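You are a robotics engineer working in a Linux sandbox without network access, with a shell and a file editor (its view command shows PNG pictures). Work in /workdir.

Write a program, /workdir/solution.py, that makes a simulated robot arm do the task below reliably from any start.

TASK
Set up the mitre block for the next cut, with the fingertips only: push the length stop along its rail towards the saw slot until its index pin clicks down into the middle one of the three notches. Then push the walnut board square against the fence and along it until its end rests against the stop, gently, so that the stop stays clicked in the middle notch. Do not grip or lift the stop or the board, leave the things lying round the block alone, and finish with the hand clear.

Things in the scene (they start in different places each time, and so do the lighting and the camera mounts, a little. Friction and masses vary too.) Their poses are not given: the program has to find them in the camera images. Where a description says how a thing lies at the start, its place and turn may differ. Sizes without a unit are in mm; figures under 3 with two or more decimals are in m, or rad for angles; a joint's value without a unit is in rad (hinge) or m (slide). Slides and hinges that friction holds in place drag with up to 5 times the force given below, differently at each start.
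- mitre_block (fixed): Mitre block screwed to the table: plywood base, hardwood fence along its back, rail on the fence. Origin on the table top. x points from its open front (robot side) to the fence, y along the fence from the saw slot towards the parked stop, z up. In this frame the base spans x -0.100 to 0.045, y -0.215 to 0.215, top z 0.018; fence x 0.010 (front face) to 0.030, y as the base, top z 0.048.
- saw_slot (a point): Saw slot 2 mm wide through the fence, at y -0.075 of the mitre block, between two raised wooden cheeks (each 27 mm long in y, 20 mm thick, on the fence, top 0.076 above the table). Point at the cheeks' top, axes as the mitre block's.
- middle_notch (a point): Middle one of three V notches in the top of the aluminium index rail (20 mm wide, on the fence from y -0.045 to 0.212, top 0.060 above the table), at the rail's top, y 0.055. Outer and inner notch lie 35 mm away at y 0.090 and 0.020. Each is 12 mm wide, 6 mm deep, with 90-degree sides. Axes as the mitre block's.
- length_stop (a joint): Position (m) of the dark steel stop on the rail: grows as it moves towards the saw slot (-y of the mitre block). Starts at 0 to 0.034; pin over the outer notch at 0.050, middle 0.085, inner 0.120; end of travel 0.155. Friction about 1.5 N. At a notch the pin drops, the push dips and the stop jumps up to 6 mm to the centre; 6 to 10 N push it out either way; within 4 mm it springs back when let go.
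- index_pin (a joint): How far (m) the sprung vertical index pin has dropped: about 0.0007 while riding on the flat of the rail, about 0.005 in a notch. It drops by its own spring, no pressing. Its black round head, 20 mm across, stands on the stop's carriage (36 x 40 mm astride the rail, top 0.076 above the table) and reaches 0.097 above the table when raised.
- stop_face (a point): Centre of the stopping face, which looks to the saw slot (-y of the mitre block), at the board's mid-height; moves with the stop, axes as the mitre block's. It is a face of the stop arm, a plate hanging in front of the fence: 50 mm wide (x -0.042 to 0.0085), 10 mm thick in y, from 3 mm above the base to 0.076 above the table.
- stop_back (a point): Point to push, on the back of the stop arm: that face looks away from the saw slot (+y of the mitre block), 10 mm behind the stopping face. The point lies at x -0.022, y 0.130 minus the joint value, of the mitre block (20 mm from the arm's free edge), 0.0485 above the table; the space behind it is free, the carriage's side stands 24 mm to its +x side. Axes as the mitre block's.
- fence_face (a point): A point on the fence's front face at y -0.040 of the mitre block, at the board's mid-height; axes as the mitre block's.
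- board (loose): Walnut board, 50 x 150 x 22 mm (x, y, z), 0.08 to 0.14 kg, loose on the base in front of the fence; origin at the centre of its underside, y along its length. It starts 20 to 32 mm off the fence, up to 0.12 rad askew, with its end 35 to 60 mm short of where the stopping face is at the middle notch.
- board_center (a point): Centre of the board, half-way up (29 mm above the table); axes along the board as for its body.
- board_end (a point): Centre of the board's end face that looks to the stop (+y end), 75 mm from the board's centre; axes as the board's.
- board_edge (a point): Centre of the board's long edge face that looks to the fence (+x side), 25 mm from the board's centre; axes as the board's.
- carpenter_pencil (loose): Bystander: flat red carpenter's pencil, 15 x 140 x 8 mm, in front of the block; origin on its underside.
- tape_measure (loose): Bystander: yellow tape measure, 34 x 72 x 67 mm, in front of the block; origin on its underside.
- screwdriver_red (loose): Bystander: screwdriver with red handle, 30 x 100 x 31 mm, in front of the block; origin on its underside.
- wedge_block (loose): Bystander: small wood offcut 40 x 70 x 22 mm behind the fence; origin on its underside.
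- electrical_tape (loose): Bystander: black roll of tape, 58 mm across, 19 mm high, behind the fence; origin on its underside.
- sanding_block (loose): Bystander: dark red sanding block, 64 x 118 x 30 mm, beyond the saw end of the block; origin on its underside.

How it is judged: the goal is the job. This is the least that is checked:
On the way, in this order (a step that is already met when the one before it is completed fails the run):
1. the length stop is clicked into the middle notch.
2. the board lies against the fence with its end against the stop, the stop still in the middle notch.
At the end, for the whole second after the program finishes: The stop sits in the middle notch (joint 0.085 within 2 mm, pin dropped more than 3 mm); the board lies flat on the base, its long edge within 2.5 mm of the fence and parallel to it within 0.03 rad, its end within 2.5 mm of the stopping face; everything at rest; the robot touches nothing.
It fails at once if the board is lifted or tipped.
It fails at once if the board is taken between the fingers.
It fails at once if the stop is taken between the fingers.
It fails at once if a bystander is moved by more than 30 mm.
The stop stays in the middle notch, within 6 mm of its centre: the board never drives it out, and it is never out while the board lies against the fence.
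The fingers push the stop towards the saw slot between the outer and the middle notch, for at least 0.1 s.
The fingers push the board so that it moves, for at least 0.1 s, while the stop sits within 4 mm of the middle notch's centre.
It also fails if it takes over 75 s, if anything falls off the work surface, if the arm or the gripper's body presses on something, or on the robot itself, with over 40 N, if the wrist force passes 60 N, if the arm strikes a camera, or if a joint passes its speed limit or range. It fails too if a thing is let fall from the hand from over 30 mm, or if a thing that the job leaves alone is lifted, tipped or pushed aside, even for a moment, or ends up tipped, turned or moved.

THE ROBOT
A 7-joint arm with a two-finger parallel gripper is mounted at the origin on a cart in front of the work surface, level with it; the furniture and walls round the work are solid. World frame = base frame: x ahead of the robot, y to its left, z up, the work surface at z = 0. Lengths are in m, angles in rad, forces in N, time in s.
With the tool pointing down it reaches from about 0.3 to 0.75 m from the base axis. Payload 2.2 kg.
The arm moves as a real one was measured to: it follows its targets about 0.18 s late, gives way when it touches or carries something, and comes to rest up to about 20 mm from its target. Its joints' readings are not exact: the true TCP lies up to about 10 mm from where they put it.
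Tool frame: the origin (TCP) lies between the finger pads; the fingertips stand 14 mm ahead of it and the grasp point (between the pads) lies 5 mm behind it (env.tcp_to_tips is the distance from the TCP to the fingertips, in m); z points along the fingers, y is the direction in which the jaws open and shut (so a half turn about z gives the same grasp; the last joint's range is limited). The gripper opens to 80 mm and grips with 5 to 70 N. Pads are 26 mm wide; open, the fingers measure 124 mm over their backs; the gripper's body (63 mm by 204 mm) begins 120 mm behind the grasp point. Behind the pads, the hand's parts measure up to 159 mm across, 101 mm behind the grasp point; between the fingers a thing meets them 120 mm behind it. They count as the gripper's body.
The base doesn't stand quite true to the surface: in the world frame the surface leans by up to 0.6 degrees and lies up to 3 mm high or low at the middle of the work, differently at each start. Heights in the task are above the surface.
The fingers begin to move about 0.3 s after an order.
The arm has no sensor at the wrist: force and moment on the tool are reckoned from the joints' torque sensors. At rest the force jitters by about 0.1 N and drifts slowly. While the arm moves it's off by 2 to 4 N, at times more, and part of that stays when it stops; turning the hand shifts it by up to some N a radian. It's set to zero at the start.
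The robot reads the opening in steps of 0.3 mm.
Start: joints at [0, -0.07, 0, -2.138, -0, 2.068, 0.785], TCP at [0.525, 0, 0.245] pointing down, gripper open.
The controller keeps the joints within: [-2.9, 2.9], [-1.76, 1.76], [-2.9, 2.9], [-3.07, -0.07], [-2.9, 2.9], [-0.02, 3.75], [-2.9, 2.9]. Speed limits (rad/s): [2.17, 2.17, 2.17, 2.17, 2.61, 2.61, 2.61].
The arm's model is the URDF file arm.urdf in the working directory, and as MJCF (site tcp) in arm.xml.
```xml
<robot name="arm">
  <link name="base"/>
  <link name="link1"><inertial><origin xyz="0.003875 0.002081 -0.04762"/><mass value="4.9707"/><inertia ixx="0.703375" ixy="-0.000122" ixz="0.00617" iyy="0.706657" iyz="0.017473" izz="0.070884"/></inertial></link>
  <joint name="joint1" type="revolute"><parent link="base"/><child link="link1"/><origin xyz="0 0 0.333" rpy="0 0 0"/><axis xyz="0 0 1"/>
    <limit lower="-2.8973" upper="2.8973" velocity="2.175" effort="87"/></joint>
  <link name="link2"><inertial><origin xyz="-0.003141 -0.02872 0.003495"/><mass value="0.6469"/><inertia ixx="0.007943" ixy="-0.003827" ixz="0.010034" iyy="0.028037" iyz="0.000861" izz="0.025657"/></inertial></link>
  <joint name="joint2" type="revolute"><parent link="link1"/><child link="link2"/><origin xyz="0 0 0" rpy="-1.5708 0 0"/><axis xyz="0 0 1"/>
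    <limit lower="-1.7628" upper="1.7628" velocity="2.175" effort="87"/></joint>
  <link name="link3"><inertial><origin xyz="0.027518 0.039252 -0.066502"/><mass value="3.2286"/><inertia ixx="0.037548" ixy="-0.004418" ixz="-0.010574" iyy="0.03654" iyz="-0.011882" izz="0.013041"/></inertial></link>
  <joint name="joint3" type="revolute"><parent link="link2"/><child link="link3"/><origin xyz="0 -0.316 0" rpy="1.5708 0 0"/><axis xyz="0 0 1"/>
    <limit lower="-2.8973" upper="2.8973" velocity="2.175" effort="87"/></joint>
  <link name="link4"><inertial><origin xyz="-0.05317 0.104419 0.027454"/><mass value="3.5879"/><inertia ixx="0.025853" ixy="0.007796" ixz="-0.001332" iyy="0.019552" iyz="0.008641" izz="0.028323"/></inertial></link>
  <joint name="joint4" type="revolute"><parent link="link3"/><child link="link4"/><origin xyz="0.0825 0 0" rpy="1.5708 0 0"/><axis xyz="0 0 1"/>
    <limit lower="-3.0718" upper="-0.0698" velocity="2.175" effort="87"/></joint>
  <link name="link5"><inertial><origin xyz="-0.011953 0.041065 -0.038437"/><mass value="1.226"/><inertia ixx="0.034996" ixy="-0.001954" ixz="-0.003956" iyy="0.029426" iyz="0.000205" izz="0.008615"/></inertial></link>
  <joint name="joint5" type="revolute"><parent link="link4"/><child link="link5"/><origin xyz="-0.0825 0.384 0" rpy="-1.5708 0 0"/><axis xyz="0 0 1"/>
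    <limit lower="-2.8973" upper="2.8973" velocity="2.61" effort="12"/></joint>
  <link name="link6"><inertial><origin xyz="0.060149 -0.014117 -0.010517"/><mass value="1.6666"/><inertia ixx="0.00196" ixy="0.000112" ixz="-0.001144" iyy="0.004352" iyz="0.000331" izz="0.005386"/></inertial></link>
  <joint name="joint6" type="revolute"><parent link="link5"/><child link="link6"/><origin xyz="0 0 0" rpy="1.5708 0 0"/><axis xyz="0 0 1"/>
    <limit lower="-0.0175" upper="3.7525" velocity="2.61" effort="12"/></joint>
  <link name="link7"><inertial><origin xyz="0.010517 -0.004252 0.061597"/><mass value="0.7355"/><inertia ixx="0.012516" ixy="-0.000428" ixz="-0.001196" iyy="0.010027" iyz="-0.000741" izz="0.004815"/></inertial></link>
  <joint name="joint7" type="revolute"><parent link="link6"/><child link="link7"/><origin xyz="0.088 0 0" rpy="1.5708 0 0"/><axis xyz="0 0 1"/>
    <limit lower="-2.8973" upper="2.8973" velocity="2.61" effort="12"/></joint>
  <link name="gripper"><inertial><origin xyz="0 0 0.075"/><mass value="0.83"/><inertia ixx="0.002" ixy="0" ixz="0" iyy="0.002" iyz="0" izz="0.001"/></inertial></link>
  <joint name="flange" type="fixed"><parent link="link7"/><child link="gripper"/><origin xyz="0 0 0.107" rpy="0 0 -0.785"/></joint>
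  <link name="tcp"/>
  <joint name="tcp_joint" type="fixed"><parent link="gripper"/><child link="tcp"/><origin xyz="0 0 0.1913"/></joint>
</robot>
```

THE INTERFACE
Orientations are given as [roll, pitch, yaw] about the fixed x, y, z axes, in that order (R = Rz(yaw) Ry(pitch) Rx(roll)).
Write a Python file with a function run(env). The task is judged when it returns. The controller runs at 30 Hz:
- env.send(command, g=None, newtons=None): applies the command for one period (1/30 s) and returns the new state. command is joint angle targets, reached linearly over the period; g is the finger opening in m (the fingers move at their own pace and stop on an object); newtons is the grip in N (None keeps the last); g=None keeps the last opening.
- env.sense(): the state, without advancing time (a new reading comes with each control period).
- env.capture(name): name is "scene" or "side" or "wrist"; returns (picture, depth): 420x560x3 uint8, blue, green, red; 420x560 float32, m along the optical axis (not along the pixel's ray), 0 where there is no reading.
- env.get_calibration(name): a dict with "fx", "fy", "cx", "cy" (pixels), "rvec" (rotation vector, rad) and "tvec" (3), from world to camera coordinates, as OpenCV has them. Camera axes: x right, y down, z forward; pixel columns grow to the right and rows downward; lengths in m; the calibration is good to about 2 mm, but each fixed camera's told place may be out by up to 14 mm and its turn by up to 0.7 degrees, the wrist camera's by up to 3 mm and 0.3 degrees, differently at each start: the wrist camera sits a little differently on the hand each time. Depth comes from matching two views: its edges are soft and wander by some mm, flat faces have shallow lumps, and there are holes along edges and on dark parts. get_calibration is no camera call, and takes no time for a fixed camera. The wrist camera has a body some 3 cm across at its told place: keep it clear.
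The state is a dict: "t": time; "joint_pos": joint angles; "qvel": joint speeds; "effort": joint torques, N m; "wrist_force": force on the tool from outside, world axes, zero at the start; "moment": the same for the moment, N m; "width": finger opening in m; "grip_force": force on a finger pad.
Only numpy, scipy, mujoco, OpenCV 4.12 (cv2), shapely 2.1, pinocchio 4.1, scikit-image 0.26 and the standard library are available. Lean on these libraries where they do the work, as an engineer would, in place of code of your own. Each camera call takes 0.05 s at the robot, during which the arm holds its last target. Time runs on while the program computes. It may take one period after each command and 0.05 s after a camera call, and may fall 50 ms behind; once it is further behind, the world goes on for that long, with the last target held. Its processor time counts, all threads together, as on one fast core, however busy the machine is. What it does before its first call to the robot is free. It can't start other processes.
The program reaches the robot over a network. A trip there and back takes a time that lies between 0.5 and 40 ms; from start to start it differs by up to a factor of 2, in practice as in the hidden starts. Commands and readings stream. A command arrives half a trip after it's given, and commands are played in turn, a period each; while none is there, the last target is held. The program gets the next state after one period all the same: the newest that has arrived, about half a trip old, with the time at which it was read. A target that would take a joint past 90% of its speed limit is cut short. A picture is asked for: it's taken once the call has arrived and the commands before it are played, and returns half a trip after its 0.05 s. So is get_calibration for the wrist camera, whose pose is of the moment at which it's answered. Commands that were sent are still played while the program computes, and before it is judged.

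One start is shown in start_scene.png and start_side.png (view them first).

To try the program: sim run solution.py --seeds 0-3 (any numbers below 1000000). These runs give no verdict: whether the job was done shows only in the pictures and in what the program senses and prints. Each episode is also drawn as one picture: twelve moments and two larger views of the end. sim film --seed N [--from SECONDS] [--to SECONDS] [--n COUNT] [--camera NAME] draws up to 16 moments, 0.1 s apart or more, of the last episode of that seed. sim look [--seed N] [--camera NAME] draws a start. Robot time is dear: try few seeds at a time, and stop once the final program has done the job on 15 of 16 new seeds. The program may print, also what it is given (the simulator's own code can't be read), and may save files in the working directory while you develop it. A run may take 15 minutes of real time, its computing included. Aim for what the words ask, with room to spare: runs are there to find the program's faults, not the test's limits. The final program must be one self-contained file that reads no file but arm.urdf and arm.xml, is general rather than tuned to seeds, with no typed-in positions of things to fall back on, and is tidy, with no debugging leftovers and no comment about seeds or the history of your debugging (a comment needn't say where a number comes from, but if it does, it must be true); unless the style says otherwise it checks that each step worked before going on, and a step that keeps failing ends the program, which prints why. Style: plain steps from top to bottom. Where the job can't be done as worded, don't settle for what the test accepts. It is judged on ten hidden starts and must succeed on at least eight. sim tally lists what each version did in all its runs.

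View /workdir/start_scene.png

View /workdir/start_side.png

```bash
cd /workdir; ls -la; cat arm.xml; sim --help; sim run --help; sim look --help; sim film --help; nproc
```

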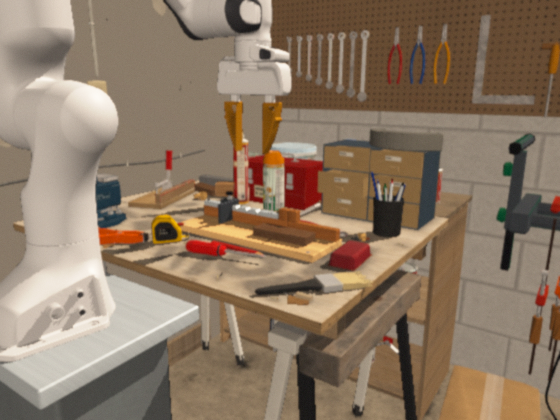

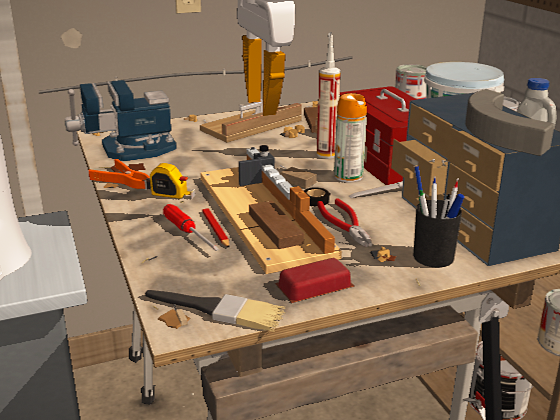

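```text
total 720
drwxr-xr-x  3 agent agent   4096 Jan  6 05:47 .
drwxr-xr-x 23 root  root    4096 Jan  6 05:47 ..
-rw-r--r--  1 agent agent   3568 Jan  1  1970 arm.urdf
-rw-r--r--  1 agent agent   2537 Jan  1  1970 arm.xml
drwxr-xr-x  2 agent agent   4096 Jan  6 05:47 pics
-rw-r--r--  1 agent agent 352743 Jan  1  1970 start_scene.png
-rw-r--r--  1 agent agent 358563 Jan  1  1970 start_side.png
<mujoco model="arm">
  <compiler angle="radian" eulerseq="XYZ"/>
  <worldbody>
    <body name="link1" pos="0 0 0.333" euler="0 0 0">
      <joint name="joint1" axis="0 0 1" range="-2.8973 2.8973" armature="0.14"/>
      <inertial pos="0.003875 0.002081 -0.04762" mass="4.9707" fullinertia="0.703375 0.706657 0.070884 -0.000122 0.00617 0.017473"/>
      <body name="link2" pos="0 0 0" euler="-1.5708 0 0">
        <joint name="joint2" axis="0 0 1" range="-1.7628 1.7628" armature="0.252"/>
        <inertial pos="-0.003141 -0.02872 0.003495" mass="0.6469" fullinertia="0.007943 0.028037 0.025657 -0.003827 0.010034 0.000861"/>
        <body name="link3" pos="0 -0.316 0" euler="1.5708 0 0">
          <joint name="joint3" axis="0 0 1" range="-2.8973 2.8973" armature="0.127"/>
          <inertial pos="0.027518 0.039252 -0.066502" mass="3.2286" fullinertia="0.037548 0.03654 0.013041 -0.004418 -0.010574 -0.011882"/>
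          <body name="link4" pos="0.0825 0 0" euler="1.5708 0 0">
            <joint name="joint4" axis="0 0 1" range="-3.0718 -0.0698" armature="0.0602"/>
            <inertial pos="-0.05317 0.104419 0.027454" mass="3.5879" fullinertia="0.025853 0.019552 0.028323 0.007796 -0.001332 0.008641"/>
            <body name="link5" pos="-0.0825 0.384 0" euler="-1.5708 0 0">
              <joint name="joint5" axis="0 0 1" range="-2.8973 2.8973" armature="0.0346"/>
              <inertial pos="-0.011953 0.041065 -0.038437" mass="1.226" fullinertia="0.034996 0.029426 0.008615 -0.001954 -0.003956 0.000205"/>
              <body name="link6" pos="0 0 0" euler="1.5708 0 0">
                <joint name="joint6" axis="0 0 1" range="-0.0175 3.7525" armature="0.0386"/>
                <inertial pos="0.060149 -0.014117 -0.010517" mass="1.6666" fullinertia="0.00196 0.004352 0.005386 0.000112 -0.001144 0.000331"/>
                <body name="link7" pos="0.088 0 0" euler="1.5708 0 0">
                  <joint name="joint7" axis="0 0 1" range="-2.8973 2.8973" armature="0.025"/>
                  <inertial pos="0.010517 -0.004252 0.061597" mass="0.7355" fullinertia="0.012516 0.010027 0.004815 -0.000428 -0.001196 -0.000741"/>
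                  <body name="gripper" pos="0 0 0.107" euler="0 0 -0.785">
                    <inertial pos="0 0 0.075" mass="0.83" diaginertia="0.002 0.002 0.001"/>
                    <site name="tcp" pos="0 0 0.1913"/>
                  </body>
                </body>
              </body>
            </body>
          </body>
        </body>
      </body>
    </body>
  </worldbody>
</mujoco>usage: sim [-h] {run,look,film,tally} ...

positional arguments:
  {run,look,film,tally}

options:
  -h, --help            show this help message and exit
usage: sim run [-h] [--seeds SEEDS] [--film] program

positional arguments:
  program

options:
  -h, --help     show this help message and exit
  --seeds SEEDS
  --film
usage: sim look [-h] [--seed SEED] [--camera CAMERA]

options:
  -h, --help       show this help message and exit
  --seed SEED
  --camera CAMERA
usage: sim film [-h] [--seed SEED] [--from START] [--to STOP] [--n N]
                [--camera CAMERA]

options:
  -h, --help       show this help message and exit
  --seed SEED
  --from START
  --to STOP
  --n N
  --camera CAMERA
4
```

```bash
cd /workdir; for s in 0 1 2 3; do sim look --seed $s --camera wrist; done; sim look --seed 1; ls pics
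```

```text
picture: /workdir/pics/look_1.png
picture: /workdir/pics/look_2.png
picture: /workdir/pics/look_3.png
picture: /workdir/pics/look_4.png
picture: /workdir/pics/look_5.png
look_1.png
look_2.png
look_3.png
look_4.png
look_5.png
```

View /workdir/pics/look_1.png

View /workdir/pics/look_2.png

View /workdir/pics/look_3.png

View /workdir/pics/look_5.png

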